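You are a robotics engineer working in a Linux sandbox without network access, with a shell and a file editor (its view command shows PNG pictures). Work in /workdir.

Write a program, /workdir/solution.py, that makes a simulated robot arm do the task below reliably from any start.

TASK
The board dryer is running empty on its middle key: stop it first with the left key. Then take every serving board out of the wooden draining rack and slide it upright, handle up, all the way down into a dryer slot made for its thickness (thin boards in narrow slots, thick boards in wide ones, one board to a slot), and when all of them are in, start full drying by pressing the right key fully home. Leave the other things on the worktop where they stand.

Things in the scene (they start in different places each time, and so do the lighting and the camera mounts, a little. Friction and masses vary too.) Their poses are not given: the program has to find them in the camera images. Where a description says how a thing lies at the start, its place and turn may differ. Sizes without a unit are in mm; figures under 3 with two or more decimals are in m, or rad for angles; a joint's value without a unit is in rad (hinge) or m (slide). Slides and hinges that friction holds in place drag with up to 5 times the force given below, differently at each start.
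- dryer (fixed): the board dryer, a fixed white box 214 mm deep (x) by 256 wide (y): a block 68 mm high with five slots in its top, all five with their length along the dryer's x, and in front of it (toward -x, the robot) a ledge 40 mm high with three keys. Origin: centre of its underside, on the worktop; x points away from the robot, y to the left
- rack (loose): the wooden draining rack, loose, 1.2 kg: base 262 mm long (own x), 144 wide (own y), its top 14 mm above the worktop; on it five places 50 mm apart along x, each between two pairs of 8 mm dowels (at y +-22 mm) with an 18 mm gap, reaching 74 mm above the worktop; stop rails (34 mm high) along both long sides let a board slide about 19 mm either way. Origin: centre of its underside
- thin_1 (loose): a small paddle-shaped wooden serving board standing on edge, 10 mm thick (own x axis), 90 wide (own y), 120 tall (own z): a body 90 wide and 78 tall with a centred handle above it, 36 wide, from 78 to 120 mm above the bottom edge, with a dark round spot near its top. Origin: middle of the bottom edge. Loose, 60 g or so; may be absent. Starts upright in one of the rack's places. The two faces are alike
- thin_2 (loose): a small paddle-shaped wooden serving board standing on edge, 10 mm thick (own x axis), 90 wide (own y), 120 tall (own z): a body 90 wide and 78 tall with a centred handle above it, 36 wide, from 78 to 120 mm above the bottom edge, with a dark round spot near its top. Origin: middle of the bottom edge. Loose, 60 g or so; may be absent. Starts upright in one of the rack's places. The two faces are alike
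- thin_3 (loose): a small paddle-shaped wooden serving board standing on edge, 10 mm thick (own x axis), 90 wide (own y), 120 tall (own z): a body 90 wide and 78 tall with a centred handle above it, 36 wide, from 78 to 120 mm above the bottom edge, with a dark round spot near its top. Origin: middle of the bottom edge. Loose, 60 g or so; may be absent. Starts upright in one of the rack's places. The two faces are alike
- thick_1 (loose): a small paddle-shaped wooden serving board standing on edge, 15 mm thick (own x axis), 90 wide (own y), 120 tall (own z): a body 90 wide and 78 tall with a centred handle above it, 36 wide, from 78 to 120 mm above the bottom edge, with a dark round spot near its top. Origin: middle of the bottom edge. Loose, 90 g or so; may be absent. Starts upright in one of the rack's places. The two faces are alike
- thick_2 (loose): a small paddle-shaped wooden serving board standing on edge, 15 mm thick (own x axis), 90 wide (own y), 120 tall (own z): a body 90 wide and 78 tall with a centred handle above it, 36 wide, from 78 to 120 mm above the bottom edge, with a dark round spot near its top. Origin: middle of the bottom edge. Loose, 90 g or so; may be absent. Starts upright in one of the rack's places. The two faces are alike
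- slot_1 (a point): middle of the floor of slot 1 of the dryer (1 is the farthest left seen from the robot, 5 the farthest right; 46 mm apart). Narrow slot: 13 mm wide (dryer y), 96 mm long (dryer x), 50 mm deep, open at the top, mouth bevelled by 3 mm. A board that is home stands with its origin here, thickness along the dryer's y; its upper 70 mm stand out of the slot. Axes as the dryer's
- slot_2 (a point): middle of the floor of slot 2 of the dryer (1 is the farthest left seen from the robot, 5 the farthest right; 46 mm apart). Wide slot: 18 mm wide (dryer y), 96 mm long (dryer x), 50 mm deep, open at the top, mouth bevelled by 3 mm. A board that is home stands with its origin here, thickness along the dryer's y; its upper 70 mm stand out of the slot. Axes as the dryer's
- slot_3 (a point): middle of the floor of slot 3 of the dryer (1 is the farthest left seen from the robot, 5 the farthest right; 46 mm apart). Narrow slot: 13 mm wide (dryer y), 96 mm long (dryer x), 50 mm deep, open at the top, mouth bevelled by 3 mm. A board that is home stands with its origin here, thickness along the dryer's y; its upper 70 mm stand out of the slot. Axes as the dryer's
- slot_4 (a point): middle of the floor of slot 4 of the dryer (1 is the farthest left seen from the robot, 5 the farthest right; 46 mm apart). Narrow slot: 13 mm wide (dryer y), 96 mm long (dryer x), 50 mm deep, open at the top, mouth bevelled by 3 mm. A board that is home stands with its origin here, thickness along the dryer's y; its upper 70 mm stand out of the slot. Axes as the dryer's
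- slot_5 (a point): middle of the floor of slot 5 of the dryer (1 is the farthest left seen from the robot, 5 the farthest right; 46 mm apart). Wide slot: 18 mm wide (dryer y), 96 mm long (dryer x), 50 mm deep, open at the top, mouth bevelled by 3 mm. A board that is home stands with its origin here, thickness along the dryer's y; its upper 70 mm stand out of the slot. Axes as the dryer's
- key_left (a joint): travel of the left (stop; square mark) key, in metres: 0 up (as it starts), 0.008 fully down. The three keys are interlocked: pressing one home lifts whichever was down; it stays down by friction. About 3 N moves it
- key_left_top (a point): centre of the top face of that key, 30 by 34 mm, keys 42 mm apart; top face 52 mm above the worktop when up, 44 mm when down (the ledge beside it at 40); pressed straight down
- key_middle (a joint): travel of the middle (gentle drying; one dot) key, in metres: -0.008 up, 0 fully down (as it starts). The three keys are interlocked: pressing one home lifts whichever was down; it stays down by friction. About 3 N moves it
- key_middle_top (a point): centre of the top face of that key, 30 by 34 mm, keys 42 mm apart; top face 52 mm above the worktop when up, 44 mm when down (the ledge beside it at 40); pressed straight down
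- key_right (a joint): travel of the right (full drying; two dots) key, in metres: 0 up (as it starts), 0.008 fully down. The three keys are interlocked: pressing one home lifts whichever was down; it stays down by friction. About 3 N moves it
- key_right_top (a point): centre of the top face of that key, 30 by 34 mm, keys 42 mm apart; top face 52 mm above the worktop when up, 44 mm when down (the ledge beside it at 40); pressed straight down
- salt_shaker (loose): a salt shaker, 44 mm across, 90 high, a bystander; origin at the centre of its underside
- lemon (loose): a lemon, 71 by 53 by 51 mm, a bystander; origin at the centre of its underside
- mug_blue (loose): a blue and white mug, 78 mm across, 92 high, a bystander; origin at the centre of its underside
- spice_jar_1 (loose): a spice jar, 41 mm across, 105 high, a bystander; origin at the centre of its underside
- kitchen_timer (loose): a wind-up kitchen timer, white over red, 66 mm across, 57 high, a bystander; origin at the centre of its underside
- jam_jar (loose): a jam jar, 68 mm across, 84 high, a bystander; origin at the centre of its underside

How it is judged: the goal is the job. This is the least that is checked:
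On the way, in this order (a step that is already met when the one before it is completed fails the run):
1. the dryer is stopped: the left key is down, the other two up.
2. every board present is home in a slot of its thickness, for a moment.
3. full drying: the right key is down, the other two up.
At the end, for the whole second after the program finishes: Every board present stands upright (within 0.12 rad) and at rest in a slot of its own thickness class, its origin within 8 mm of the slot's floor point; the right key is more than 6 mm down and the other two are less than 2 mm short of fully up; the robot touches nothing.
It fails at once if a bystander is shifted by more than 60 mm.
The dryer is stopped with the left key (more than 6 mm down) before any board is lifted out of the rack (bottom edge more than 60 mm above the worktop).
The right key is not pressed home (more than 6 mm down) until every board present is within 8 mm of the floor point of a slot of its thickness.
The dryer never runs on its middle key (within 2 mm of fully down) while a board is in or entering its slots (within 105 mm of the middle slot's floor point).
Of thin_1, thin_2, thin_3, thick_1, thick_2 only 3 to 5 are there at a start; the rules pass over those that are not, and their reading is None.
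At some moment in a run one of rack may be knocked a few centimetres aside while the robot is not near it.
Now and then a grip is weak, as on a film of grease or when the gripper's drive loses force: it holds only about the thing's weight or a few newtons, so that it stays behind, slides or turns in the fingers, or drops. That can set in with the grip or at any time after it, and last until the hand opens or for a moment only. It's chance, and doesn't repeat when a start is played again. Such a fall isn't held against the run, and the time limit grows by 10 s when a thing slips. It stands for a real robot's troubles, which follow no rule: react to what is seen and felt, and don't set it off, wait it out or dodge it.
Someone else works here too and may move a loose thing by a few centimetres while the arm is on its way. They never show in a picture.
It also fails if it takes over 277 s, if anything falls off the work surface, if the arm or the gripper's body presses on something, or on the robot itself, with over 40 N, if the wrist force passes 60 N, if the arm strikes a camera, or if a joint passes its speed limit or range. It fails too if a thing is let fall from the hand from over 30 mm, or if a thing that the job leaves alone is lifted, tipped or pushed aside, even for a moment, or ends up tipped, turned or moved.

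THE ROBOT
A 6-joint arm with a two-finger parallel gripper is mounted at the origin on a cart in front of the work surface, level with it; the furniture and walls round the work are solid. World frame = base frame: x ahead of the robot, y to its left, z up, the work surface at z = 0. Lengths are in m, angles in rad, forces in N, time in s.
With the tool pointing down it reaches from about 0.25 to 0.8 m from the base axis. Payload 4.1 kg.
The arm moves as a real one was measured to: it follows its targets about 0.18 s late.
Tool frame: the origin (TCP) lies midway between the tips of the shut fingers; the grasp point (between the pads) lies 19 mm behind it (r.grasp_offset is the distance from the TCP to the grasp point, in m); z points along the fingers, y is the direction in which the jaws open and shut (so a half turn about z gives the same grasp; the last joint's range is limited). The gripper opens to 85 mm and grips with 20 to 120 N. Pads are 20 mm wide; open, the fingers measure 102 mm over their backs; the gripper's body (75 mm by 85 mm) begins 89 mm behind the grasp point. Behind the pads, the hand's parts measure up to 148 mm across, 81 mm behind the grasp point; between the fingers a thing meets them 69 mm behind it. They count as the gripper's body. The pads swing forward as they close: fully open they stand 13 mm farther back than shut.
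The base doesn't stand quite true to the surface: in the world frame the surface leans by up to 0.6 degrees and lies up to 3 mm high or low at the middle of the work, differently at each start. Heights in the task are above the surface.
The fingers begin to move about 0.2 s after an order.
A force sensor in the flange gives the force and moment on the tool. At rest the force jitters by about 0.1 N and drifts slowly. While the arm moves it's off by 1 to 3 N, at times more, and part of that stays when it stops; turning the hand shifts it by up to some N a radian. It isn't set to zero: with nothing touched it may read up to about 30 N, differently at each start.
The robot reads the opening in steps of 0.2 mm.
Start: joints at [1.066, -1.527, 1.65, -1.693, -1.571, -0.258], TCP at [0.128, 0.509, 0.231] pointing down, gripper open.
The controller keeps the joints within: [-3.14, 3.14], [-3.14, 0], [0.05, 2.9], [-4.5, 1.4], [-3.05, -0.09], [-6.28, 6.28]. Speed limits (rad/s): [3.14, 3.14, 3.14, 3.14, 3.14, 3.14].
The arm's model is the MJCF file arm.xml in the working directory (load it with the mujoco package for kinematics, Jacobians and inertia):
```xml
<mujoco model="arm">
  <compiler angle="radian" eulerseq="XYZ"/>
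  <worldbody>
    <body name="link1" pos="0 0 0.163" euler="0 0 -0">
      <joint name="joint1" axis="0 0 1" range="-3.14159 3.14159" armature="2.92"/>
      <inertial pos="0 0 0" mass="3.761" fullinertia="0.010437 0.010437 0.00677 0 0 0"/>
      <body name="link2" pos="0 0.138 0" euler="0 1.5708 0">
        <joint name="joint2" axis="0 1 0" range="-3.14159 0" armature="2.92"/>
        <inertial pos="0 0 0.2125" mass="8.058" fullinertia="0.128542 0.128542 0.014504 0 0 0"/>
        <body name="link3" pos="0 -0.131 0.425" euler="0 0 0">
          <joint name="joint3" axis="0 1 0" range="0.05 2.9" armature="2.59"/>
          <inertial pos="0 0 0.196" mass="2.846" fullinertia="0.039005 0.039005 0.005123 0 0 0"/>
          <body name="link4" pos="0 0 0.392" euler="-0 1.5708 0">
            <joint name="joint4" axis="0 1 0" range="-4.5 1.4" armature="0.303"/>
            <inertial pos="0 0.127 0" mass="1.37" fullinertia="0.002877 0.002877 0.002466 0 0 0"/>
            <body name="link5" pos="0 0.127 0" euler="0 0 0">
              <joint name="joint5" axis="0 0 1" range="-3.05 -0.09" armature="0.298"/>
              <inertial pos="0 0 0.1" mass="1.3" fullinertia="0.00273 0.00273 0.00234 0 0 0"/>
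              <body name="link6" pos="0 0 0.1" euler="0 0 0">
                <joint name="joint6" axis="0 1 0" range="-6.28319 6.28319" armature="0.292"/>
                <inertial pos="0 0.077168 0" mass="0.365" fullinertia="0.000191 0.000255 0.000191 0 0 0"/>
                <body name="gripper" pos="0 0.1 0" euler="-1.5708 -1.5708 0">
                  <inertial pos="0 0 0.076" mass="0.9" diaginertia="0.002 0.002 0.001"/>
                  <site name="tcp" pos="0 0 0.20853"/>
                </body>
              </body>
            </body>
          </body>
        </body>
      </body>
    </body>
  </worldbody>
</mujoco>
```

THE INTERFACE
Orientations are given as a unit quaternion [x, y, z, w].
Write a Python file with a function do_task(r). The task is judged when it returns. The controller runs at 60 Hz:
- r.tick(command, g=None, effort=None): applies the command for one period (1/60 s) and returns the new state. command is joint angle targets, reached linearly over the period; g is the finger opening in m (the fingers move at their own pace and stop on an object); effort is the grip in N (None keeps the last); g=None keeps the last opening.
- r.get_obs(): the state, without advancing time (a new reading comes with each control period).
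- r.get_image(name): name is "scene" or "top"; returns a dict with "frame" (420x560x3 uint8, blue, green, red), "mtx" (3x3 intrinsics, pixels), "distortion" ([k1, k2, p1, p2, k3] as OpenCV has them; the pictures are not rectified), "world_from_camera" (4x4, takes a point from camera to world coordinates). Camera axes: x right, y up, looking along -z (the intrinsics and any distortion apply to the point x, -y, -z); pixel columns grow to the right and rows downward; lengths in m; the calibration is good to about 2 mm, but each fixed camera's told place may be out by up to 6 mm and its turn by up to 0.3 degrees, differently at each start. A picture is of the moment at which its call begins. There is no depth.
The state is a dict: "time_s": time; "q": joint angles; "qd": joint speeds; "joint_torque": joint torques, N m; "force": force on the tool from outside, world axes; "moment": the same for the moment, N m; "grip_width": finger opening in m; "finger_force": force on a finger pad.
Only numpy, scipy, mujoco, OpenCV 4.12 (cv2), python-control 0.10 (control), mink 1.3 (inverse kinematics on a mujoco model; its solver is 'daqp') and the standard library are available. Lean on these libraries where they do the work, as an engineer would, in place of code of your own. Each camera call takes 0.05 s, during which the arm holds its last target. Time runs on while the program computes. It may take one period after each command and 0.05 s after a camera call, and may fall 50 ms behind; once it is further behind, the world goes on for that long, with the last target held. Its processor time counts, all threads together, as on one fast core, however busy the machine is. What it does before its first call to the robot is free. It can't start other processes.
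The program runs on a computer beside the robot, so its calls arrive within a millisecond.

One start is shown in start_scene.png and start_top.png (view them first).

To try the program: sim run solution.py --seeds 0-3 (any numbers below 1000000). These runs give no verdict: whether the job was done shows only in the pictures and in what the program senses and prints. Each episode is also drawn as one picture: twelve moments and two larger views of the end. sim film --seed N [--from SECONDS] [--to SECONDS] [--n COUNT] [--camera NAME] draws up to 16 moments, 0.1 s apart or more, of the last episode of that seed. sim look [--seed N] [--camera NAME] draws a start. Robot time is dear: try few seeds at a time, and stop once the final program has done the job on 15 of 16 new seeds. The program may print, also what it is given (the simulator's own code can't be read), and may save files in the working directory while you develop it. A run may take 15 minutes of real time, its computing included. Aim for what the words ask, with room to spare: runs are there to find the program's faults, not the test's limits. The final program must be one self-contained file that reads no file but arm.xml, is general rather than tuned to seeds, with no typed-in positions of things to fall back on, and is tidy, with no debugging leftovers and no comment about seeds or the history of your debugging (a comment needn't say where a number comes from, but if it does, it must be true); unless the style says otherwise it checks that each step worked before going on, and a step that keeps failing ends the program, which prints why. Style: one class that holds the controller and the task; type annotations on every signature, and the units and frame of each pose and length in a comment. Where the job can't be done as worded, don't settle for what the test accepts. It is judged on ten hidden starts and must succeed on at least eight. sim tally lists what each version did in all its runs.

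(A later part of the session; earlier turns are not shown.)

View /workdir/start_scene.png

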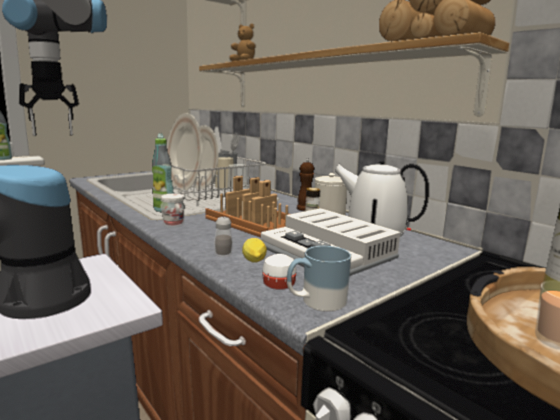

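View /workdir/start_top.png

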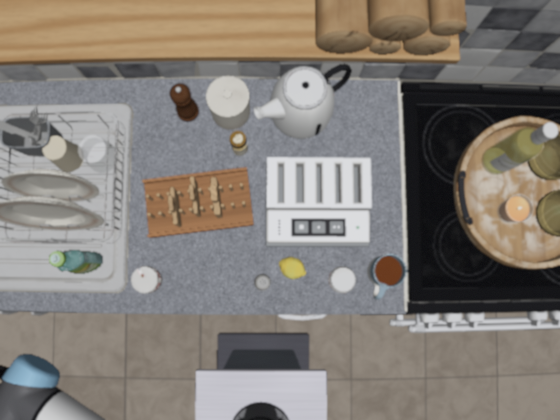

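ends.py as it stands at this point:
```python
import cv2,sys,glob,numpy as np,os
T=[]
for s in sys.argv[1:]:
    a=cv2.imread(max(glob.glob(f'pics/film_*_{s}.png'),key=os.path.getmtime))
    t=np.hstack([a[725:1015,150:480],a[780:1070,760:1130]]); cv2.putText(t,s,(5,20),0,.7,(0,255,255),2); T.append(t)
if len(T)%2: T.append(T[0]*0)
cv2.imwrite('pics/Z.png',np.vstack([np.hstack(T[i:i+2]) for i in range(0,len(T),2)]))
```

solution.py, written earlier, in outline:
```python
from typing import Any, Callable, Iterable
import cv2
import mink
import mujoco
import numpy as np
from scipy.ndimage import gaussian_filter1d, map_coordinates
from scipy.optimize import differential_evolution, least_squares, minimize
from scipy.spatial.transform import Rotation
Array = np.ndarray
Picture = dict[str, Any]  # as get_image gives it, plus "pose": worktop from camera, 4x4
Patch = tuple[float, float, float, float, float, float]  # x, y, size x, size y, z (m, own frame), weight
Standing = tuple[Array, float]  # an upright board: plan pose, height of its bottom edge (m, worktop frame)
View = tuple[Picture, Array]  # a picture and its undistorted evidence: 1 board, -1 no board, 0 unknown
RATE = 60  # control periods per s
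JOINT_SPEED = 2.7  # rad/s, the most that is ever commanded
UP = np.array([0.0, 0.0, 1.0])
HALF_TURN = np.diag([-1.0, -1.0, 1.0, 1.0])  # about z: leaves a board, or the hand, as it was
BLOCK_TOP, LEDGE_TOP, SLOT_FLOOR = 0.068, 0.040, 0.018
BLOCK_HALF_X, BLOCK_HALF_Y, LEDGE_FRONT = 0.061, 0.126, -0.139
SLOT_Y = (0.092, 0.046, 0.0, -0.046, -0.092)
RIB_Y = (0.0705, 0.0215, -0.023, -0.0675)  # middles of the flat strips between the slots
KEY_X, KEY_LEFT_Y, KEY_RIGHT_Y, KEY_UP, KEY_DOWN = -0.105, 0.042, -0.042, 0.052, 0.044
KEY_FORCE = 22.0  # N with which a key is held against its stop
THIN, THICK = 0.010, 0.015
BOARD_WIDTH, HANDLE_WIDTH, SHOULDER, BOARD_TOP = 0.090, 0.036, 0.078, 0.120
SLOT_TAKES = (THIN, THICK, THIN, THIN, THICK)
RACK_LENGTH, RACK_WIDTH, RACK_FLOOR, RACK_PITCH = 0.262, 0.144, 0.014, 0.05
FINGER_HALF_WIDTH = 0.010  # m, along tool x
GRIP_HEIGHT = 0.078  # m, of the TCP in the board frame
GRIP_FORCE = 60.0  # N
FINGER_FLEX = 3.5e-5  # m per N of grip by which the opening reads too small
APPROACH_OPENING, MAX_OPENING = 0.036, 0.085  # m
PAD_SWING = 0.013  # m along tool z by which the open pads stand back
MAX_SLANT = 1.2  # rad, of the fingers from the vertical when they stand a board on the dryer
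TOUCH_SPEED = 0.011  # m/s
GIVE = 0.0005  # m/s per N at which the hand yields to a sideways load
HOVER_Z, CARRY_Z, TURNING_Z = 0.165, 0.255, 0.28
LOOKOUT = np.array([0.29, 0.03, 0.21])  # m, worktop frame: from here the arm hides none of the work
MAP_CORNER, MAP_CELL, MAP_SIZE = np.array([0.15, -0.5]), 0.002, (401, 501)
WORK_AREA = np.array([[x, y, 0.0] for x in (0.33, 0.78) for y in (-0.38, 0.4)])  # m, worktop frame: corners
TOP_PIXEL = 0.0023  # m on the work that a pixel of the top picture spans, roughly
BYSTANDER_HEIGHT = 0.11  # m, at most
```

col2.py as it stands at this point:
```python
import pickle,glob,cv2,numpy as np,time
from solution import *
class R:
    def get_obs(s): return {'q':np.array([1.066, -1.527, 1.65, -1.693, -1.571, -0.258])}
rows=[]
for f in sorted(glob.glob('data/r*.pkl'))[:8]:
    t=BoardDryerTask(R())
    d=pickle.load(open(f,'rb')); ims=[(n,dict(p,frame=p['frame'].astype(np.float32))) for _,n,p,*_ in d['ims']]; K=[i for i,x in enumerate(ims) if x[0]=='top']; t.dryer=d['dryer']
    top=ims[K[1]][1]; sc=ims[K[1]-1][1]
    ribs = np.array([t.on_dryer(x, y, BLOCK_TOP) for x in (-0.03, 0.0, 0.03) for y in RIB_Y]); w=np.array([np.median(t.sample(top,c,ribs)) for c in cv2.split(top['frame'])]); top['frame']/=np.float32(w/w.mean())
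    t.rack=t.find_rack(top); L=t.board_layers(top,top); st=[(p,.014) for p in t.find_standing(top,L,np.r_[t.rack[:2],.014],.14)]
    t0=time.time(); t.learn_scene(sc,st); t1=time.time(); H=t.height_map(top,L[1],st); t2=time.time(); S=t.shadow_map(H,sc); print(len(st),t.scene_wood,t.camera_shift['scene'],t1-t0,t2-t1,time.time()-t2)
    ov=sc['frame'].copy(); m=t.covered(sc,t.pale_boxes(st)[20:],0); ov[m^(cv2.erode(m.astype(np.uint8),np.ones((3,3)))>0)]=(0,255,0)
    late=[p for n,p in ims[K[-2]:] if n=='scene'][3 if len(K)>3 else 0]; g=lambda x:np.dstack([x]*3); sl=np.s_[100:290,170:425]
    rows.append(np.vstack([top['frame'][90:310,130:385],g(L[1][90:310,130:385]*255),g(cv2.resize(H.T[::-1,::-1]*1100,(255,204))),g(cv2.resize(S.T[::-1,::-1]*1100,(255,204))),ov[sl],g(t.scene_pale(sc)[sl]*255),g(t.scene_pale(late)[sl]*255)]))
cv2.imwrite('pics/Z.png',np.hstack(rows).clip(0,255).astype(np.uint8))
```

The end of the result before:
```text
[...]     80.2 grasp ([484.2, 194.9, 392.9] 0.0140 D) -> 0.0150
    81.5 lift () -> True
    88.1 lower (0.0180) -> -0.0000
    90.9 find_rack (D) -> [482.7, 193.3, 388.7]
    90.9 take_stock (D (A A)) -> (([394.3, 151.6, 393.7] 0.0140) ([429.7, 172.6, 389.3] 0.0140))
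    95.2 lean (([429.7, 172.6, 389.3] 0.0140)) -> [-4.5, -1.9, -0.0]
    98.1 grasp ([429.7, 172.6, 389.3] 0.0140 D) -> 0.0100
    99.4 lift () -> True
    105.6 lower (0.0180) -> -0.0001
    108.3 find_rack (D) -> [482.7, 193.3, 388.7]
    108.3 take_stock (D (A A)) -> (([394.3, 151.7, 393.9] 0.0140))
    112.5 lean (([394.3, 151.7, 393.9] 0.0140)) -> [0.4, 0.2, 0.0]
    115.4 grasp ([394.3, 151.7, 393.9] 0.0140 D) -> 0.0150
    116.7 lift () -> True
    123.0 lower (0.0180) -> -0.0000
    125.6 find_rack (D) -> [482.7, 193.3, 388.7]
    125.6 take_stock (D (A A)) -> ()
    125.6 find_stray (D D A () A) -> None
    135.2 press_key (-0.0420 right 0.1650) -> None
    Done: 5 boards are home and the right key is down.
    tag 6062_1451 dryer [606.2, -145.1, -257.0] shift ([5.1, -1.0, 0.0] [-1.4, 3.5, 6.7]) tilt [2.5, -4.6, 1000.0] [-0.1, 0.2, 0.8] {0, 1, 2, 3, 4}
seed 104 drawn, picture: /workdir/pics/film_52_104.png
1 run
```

```bash
cd /workdir && md5sum solution.py; sim run solution.py --seeds 200-207 && python ends.py 200 201 202 203 204 205 206 207
```

View /workdir/pics/Z.png

```text
72e21daacee6436d4e174dd29f971033  solution.py
seed 200: ran (120.75 s, 2.82 s of it while the program computed)
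  peaks (forces smoothed over 0.04 s; joint_speed as a share of its limit): {'wrist_N': 24.83, 'joint_speed': 0.77}
  printed:
    Done: 4 boards are home and the right key is down.
seed 201: ran (142.76 s, 3.02 s of it while the program computed)
  peaks (forces smoothed over 0.04 s; joint_speed as a share of its limit): {'wrist_N': 24.92, 'joint_speed': 0.69}; upsets: ['rack knocked at 44.4 s']
  printed:
    The board slipped in the fingers on its way.
    Done: 5 boards are home and the right key is down.
seed 202: ran (102.13 s, 2.47 s of it while the program computed)
  peaks (forces smoothed over 0.04 s; joint_speed as a share of its limit): {'wrist_N': 25.61, 'joint_speed': 0.69}; upsets: ['rack knocked at 20.9 s']
  printed:
    Done: 3 boards are home and the right key is down.
seed 203: ran (200.82 s, 5.11 s of it while the program computed)
  peaks (forces smoothed over 0.04 s; joint_speed as a share of its limit): {'wrist_N': 25.31, 'joint_speed': 0.69}; upsets: ['rack knocked at 25.2 s']
  printed:
    No handle where one was seen; looking again.
    Standing a board on the dryer.
    The grip gave way while lifting.
    The grip gave way while lifting.
    Standing a board on the dryer.
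    Standing a board on the dryer.
    Done: 3 boards are home and the right key is down.
seed 204: ran (152.03 s, 4.57 s of it while the program computed)
  peaks (forces smoothed over 0.04 s; joint_speed as a share of its limit): {'wrist_N': 25.68, 'joint_speed': 0.69}; upsets: ['rack knocked at 54.0 s']
  printed:
    The rack was moved; looking again.
    The board slipped in the fingers on its way.
    Done: 5 boards are home and the right key is down.
seed 205: ran (113.2 s, 2.97 s of it while the program computed)
  peaks (forces smoothed over 0.04 s; joint_speed as a share of its limit): {'wrist_N': 25.54, 'joint_speed': 0.74}; upsets: ['rack knocked at 47.8 s']
  printed:
    No handle where one was seen; looking again.
    The board slipped in the fingers on its way.
    Done: 3 boards are home and the right key is down.
seed 206: ran (64.9 s, 2.43 s of it while the program computed)
  peaks (forces smoothed over 0.04 s; joint_speed as a share of its limit): {'wrist_N': 24.42, 'joint_speed': 0.69}; upsets: ['rack knocked at 55.8 s']
  printed:
    The rack was moved; looking again.
    Stopped: the rack does not come to rest
seed 207: ran (141.51 s, 3.48 s of it while the program computed)
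  peaks (forces smoothed over 0.04 s; joint_speed as a share of its limit): {'wrist_N': 25.41, 'joint_speed': 0.7}; upsets: ['rack knocked at 8.1 s']
  printed:
    The board slipped in the fingers on its way.
    Done: 5 boards are home and the right key is down.
seed 200 drawn, picture: /workdir/pics/film_60_200.png
seed 201 drawn, picture: /workdir/pics/film_60_201.png
seed 202 drawn, picture: /workdir/pics/film_60_202.png
seed 203 drawn, picture: /workdir/pics/film_60_203.png
seed 204 drawn, picture: /workdir/pics/film_60_204.png
seed 205 drawn, picture: /workdir/pics/film_60_205.png
seed 206 drawn, picture: /workdir/pics/film_60_206.png
seed 207 drawn, picture: /workdir/pics/film_60_207.png
8 run
```

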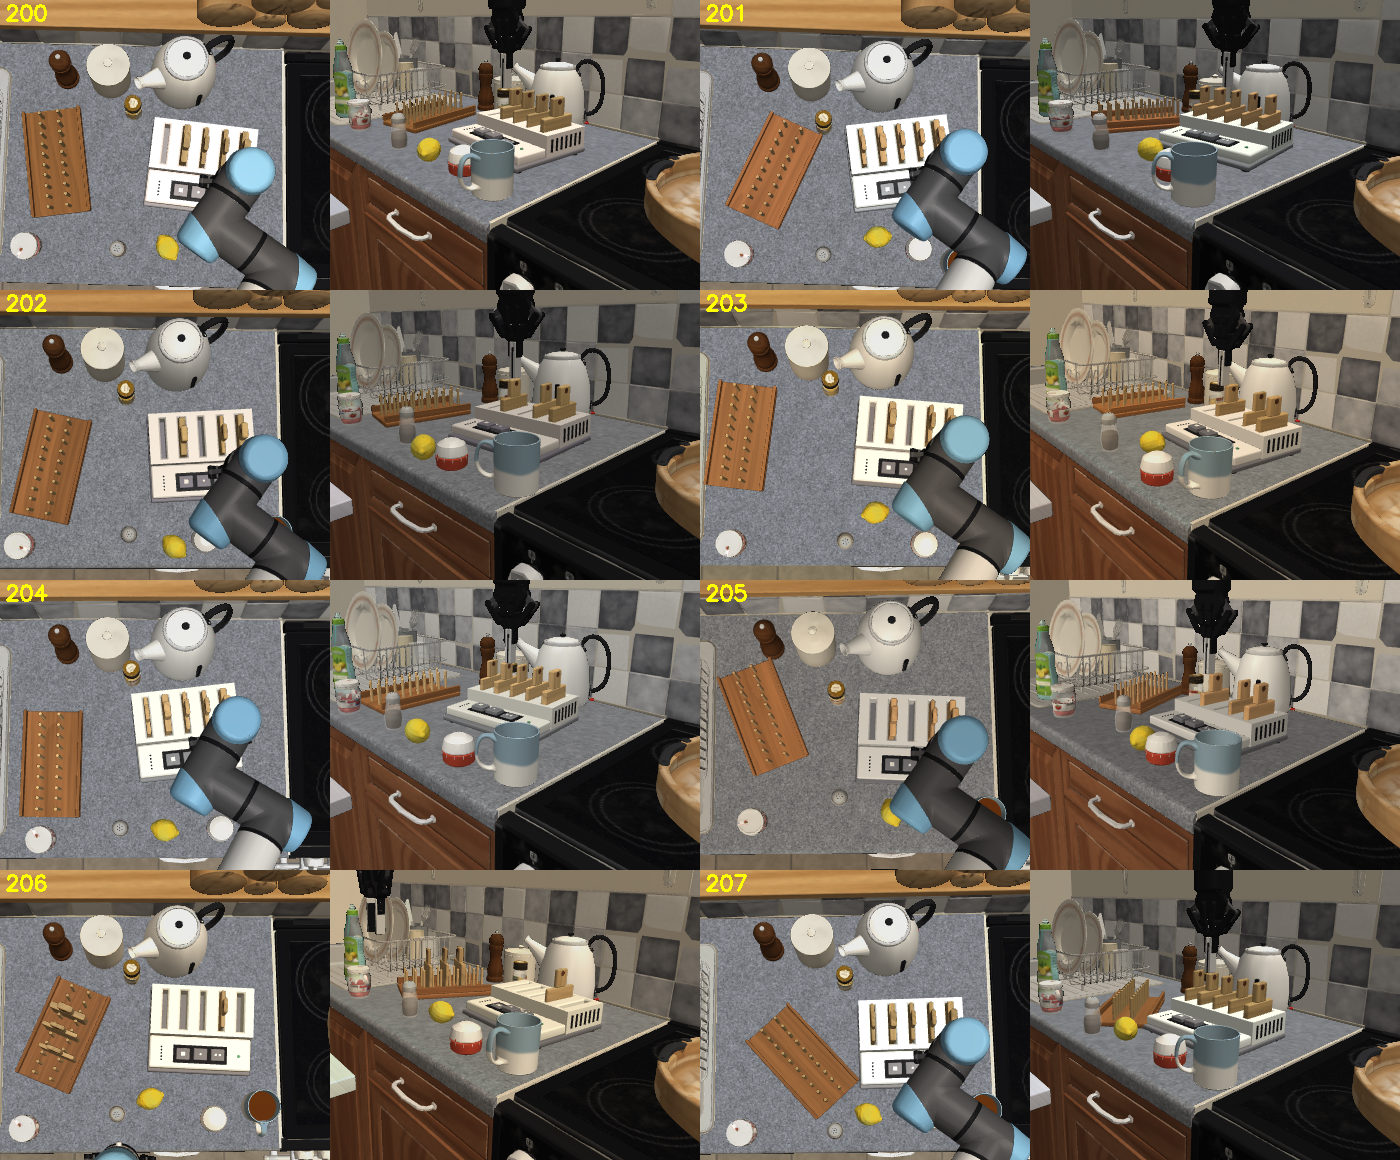

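```bash
cd /workdir && cp solution.py v3.py; cat > x.py <<'E'
_w=Dev.work_on_boards
def w(s):
    if s.doubted is not None: s.look(); raise RuntimeError('enough')
    return _w(s)
Dev.work_on_boards=w
E
cat solution.py hooks.py x.py > dev.py; sim run dev.py --seeds 206; sim run dev.py --seeds 203; sim run dev.py --seeds 205
```

```text
seed 206: ran (132.7 s, 3.07 s of it while the program computed)
  peaks (forces smoothed over 0.04 s; joint_speed as a share of its limit): {'wrist_N': 24.6, 'joint_speed': 0.69}; upsets: ['rack knocked at 55.8 s']
  printed:
    24.8 find_rack (D) -> [538.0, 177.6, -401.6]
    34.5 press_key (0.0420 left 0.0800) -> None
    36.6 find_rack (D) -> [537.9, 177.5, -401.7]
    36.6 take_stock (D (A A)) -> (([585.5, 160.7, -398.3] 0.0140) ([539.3, 179.2, -400.5] 0.0140) ([488.6, 187.2, -399.0] 0.0140) ([632.7, 144.9, -399.2] 0.0140))
    41.2 lean (([632.7, 144.9, -399.2] 0.0140)) -> [0.0, -0.0, 0.0]
    44.2 grasp ([632.7, 144.9, -399.2] 0.0140 D) -> 0.0100
    The grip gave way while lifting.
    45.0 lift () -> False
    47.4 find_rack (D) -> [537.9, 177.5, -401.7]
    47.4 take_stock (D (A A)) -> (([585.6, 160.7, -396.6] 0.0140) ([539.2, 179.2, -400.0] 0.0140) ([488.6, 187.1, -399.9] 0.0140) ([631.9, 145.1, -396.2] 0.0140))
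    52.0 lean (([631.9, 145.1, -396.2] 0.0140)) -> [0.0, -0.0, 0.0]
    55.0 grasp ([631.9, 145.1, -396.2] 0.0140 D) -> 0.0100
    56.2 lift () -> True
    62.8 lower (0.0180) -> 0.0000
    65.6 find_rack (D) -> [575.4, 177.5, -401.6]
    65.6 rack_moved (D) -> True
    66.4 find_rack (D) -> [575.4, 177.5, -401.3]
    66.4 take_stock (D (A A)) -> (([622.9, 160.6, -402.8] 0.0140) ([574.1, 180.3, -398.0] 0.0140) ([527.4, 186.3, -393.4] 0.0140))
    71.0 lean (([622.9, 160.6, -402.8] 0.0140)) -> [0.0, -0.0, 0.0]
    73.9 grasp ([622.9, 160.6, -402.8] 0.0140 D) -> 0.0150
    75.1 lift () -> True
    81.7 lower (0.0180) -> 0.0000
    84.6 find_rack (D) -> [575.4, 177.5, -401.8]
    84.6 take_stock (D (A A)) -> (([576.7, 179.3, -403.4] 0.0140) ([525.7, 186.9, -397.1] 0.0140))
    89.2 lean (([576.7, 179.3, -403.4] 0.0140)) -> [0.0, -0.0, 0.0]
    92.1 grasp ([576.7, 179.3, -403.4] 0.0140 D) -> 0.0100
    93.4 lift () -> True
    100.0 lower (0.0180) -> -0.0001
    102.7 find_rack (D) -> [575.4, 177.5, -402.0]
    102.7 take_stock (D (A A)) -> (([525.7, 186.8, -397.8] 0.0140))
    107.3 lean (([525.7, 186.8, -397.8] 0.0140)) -> [0.0, -0.0, 0.0]
    110.2 grasp ([525.7, 186.8, -397.8] 0.0140 D) -> 0.0100
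    111.5 lift () -> True
    118.0 lower (0.0180) -> 0.0000
    120.7 find_rack (D) -> [575.4, 177.5, -401.8]
    120.7 take_stock (D (A A)) -> ()
    120.7 find_stray (D D A () A) -> None
    130.3 press_key (-0.0420 right 0.1650) -> None
    Done: 4 boards are home and the right key is down.
    tag 6271_1624 dryer [627.1, -162.4, -53.0] shift ([0.8, -1.0, 0.0] [0.1, 1.4, 4.1]) tilt [-8.8, 1.5, 1000.0] [0.5, -0.1, -6.9] {0, 2, 3, 4}
      WEAK t 44.02 z 92 ff [50, 6, 5, 5, 5, 5, 5, 5, 5, 5, 5, 0, 0, 0, 0] lost after []
seed 206 drawn, picture: /workdir/pics/film_61_206.png
1 run
seed 203: ran (43.0 s, 1.82 s of it while the program computed)
  peaks (forces smoothed over 0.04 s; joint_speed as a share of its limit): {'wrist_N': 25.34, 'joint_speed': 0.69}; upsets: ['rack knocked at 25.2 s']
  printed:
    23.7 find_rack (D) -> [580.5, 212.5, -96.0]
    33.3 press_key (0.0420 left 0.0800) -> None
    35.4 find_rack (D) -> [607.4, 244.8, -103.4]
    35.4 take_stock (D (A A)) -> (([704.8, 228.9, -108.2] 0.0140) ([654.8, 227.8, -107.6] 0.0140) ([564.7, 273.8, 1480.9] 0.0140))
    No handle where one was seen; looking again.
    39.3 grasp ([564.7, 273.8, 1480.9] 0.0140 D) -> None
    41.4 find_rack (D) -> [607.4, 244.8, -103.4]
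    Stopped: enough
    tag 6232_1656 dryer [623.2, -165.6, -80.2] shift ([-0.5, -9.0, 0.0] [-6.9, 6.1, 1.3]) tilt [-5.8, 5.6, 1000.0] [0.3, -0.3, -1.2] set()
seed 203 drawn, picture: /workdir/pics/film_62_203.png
1 run
seed 205: ran (61.07 s, 2.12 s of it while the program computed)
  peaks (forces smoothed over 0.04 s; joint_speed as a share of its limit): {'wrist_N': 25.66, 'joint_speed': 0.74}; upsets: ['rack knocked at 47.8 s']
  printed:
    24.1 find_rack (D) -> [579.4, 174.3, 379.6]
    33.7 press_key (0.0420 left 0.0800) -> None
    35.8 find_rack (D) -> [579.4, 174.2, 379.4]
    35.8 take_stock (D (A A)) -> (([490.8, 124.5, 388.7] 0.0140) ([576.2, 180.6, 387.2] 0.0140) ([628.7, 183.8, 381.4] 0.0140))
    40.3 lean (([490.8, 124.5, 388.7] 0.0140)) -> [0.0, 0.0, 0.0]
    43.2 grasp ([490.8, 124.5, 388.7] 0.0140 D) -> 0.0150
    44.5 lift () -> True
    50.9 lower (0.0180) -> 0.0001
    53.8 find_rack (D) -> [620.6, 212.4, 367.2]
    53.8 take_stock (D (A A)) -> (([617.6, 218.6, 373.9] 0.0140) ([674.4, 222.5, 379.6] 0.0140) ([646.4, 207.8, 693.5] 0.0140))
    No handle where one was seen; looking again.
    57.3 grasp ([646.4, 207.8, 693.5] 0.0140 D) -> None
    59.5 find_rack (D) -> [620.6, 212.4, 367.2]
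    Stopped: enough
    tag 5996_1495 dryer [599.6, -149.5, -50.4] shift ([-1.2, -0.1, 0.0] [-3.1, 1.9, -2.1]) tilt [-5.3, -1.3, 1000.0] [0.3, 0.1, -2.5] {4}
seed 205 drawn, picture: /workdir/pics/film_63_205.png
1 run
```

```bash
cd /workdir && python - <<'E'
import pickle,numpy as np,cv2
np.set_printoptions(suppress=True,linewidth=170,precision=1)
T=[];S=[]
for tag,t0 in (('6232_1656',35),('5996_1495',53),('6271_1624',65)):
    d=pickle.load(open(f'data/r{tag}.pkl','rb')); l=d['log']
    T+=[cv2.resize(i[2]['frame'][110:260,120:260],None,fx=4,fy=4,interpolation=cv2.INTER_CUBIC) for i in d['ims'] if i[1]=='top' and i[0]>t0][:1]
    S+=[cv2.resize(i[2]['frame'][150:250,200:340],None,fx=4,fy=4,interpolation=cv2.INTER_CUBIC) for i in d['ims'] if i[1]=='scene' and i[0]>t0][:1]
    if t0<60:
        i=np.searchsorted(l[:,0],t0+3.2)
        for r in l[i:i+70:5]: print(round(r[0],2),r[4:7]*1e3,r[7:10]-l[i,7:10],round(r[13]*1e3,1))
cv2.imwrite('pics/Z.png',np.vstack([np.hstack(T),np.hstack(S)]))
E
```

View /workdir/pics/Z.png

```text
38.21 [564.7 273.8 140. ] [0. 0. 0.] 36.0
38.29 [564.7 273.8 139.4] [ 0.1 -0.1 -0.1] 36.0
38.38 [564.7 273.8 138.3] [-0.   0.4  0.4] 36.0
38.46 [564.7 273.8 137.1] [-0.3 -0.2  0.4] 36.0
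38.54 [564.7 273.8 135.8] [-0.6 -0.3  0.3] 36.0
38.62 [564.7 273.8 134.5] [-1.6 -0.4  0.4] 36.0
38.71 [564.7 273.8 133.1] [-0.1 -0.2  0.1] 36.0
38.79 [564.7 273.8 131.8] [-0.5  0.3  0.5] 36.0
38.88 [564.7 273.8 130.5] [-1.   0.2  0.8] 36.0
38.96 [564.7 273.8 129.1] [-1.  -0.4  0.5] 36.0
39.04 [564.7 273.8 127.7] [-0.4 -0.2  1.1] 36.0
39.12 [564.7 273.8 125.9] [-0.  -0.3  1.7] 36.0
39.21 [564.7 273.8 123.2] [-0.4 -0.2  0.5] 36.0
39.29 [565.2 273.5 121.3] [-7.3 -5.3 28.5] 36.0
56.2 [646.6 207.8 157.7] [0. 0. 0.] 36.0
56.28 [646.4 207.8 147.8] [-0.1 -0.6  0.5] 36.0
56.37 [646.4 207.8 143.2] [0.4 0.1 0.7] 36.0
56.45 [646.4 207.8 141.3] [-0.4 -0.1  1.1] 36.0
56.53 [646.4 207.8 140.5] [-0.3  0.4  1.3] 36.0
56.67 [646.4 207.8 140.1] [0.2 0.6 1.8] 36.0
56.75 [646.5 207.8 139.7] [0.5 0.1 1.7] 36.0
56.83 [646.5 207.8 138.8] [0.7 0.4 1.5] 36.0
56.92 [646.4 207.8 137.6] [ 0.1 -0.5  1.4] 36.0
57.0 [646.5 207.8 136.3] [-0.1 -0.2  1.6] 36.0
57.08 [646.4 207.8 135. ] [-0.2  0.3  1.4] 36.0
57.17 [646.4 207.8 133.7] [0.8 0.1 1.9] 36.0
57.25 [646.6 207.8 132.5] [0.6 0.3 8.3] 36.0
57.33 [646.7 207.9 132.4] [0.5 0.5 8.4] 36.0
```

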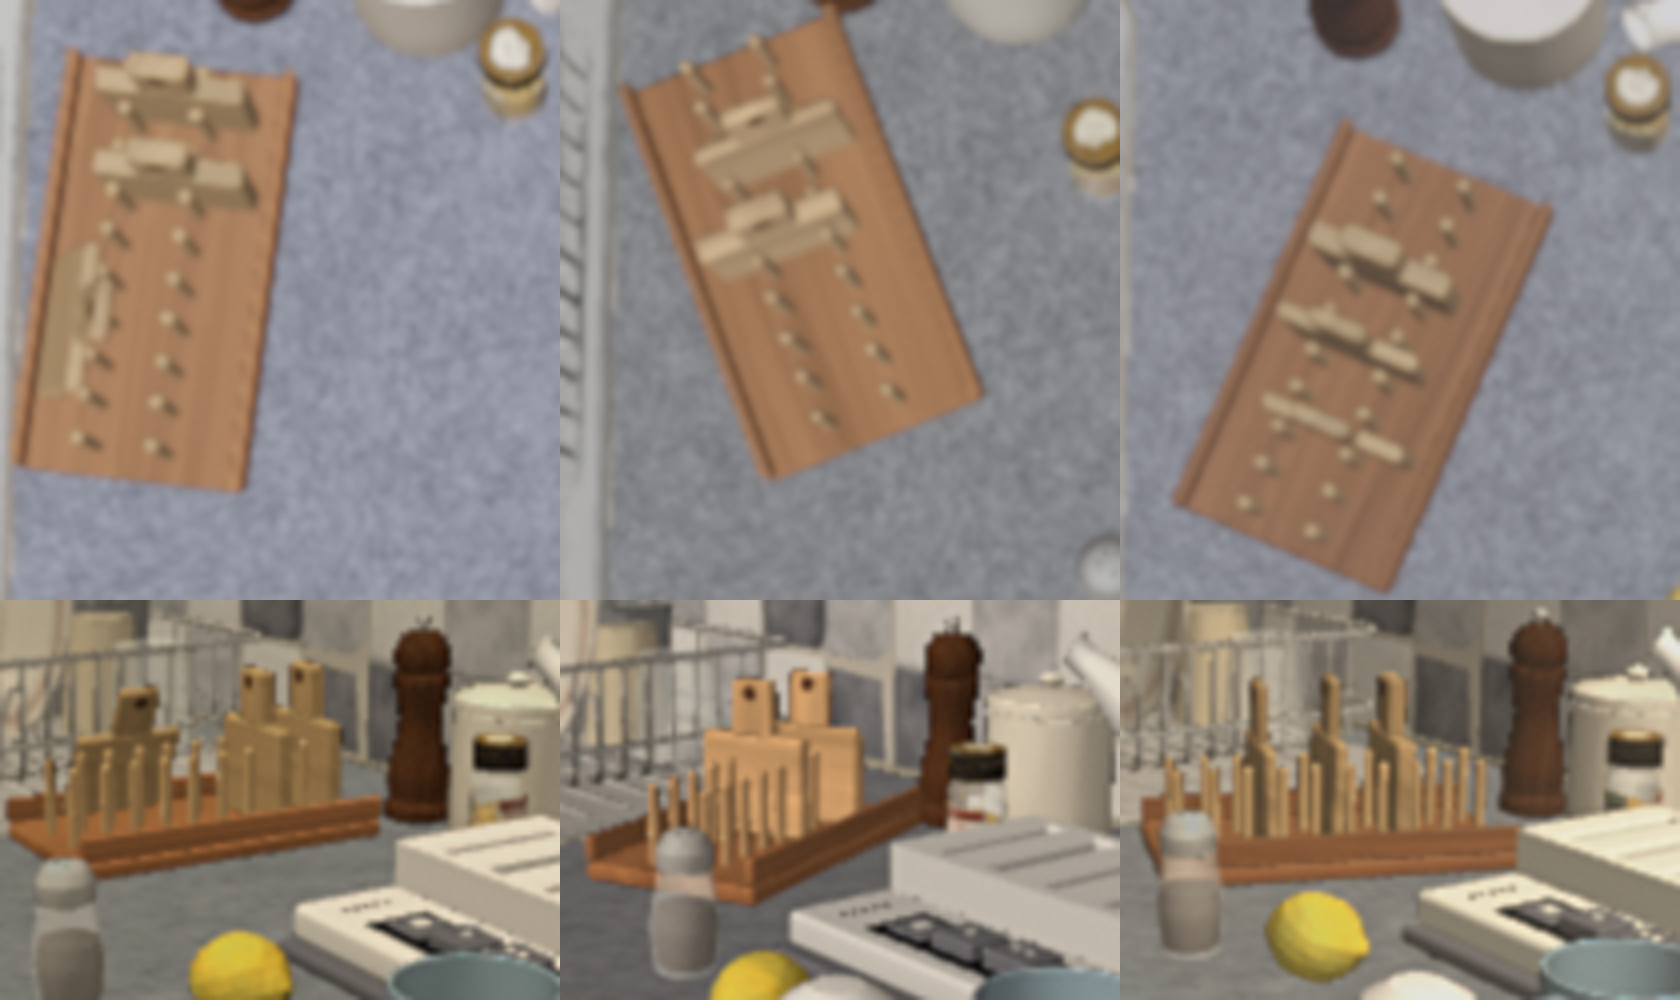

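```bash
cd /workdir && cat > t3.py <<'E'
import pickle,glob,os,numpy as np,cv2
from solution import *
class R:
    def get_obs(s): return {'q':np.array([1.066, -1.527, 1.65, -1.693, -1.571, -0.258])}
for f in sorted(glob.glob('data/r*.pkl'),key=os.path.getmtime):
    d=pickle.load(open(f,'rb')); t=BoardDryerTask(R()); ims=d['ims']
    F=lambda i:dict(i[2],frame=i[2]['frame'].astype(np.float32))
    looks=[(a,b) for a,b in zip(ims,ims[1:]) if a[1]=='scene' and b[1]=='top' and b[3][0][0]<.3 and b[0]>20]
    out=[];prev=None
    for a,b in looks:
        try: rack=t.find_rack(F(b))
        except RuntimeError: continue
        if prev is not None:
            mv=np.linalg.norm((rack-prev[1])[:2]); t.rack=prev[1]
            reg=t.covered(F(a),[t.box(t.rack,0,0,RACK_LENGTH,RACK_WIDTH,0,.07)],0)
            if mv>.004: out.append(('K',round(mv*1e3),t.changed(F(a),F(prev[0]))[reg].mean().round(2)))
        prev=(a,rack); t.rack=rack
        nx=[i for i in ims if i[1]=='scene' and a[0]<i[0]<a[0]+1][:1]
        reg=t.covered(F(a),[t.box(t.rack,0,0,RACK_LENGTH,RACK_WIDTH,0,.07)],0)
        for i in nx:
            v=t.changed(F(a),F(i))[reg].mean()
            if v>.005: out.append(('r',v.round(3)))
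    if out: print(f,[tuple(str(x) for x in o) for o in out])
E
python t3.py
```

View /workdir/pics/film_60_203.png

```text
data/r6159_1724.pkl [('K', '44', '0.35')]
data/r5929_1785.pkl [('K', '34', '0.59')]
data/r6032_1270.pkl [('K', '38', '0.61')]
data/r6283_1618.pkl [('K', '37', '0.49')]
data/r6186_1448.pkl [('r', '0.178'), ('r', '0.083')]
data/r6280_1401.pkl [('K', '31', '0.58')]
data/r6271_1624.pkl [('K', '37', '0.59'), ('r', '0.014')]
data/r5996_1495.pkl [('K', '56', '0.6')]
```

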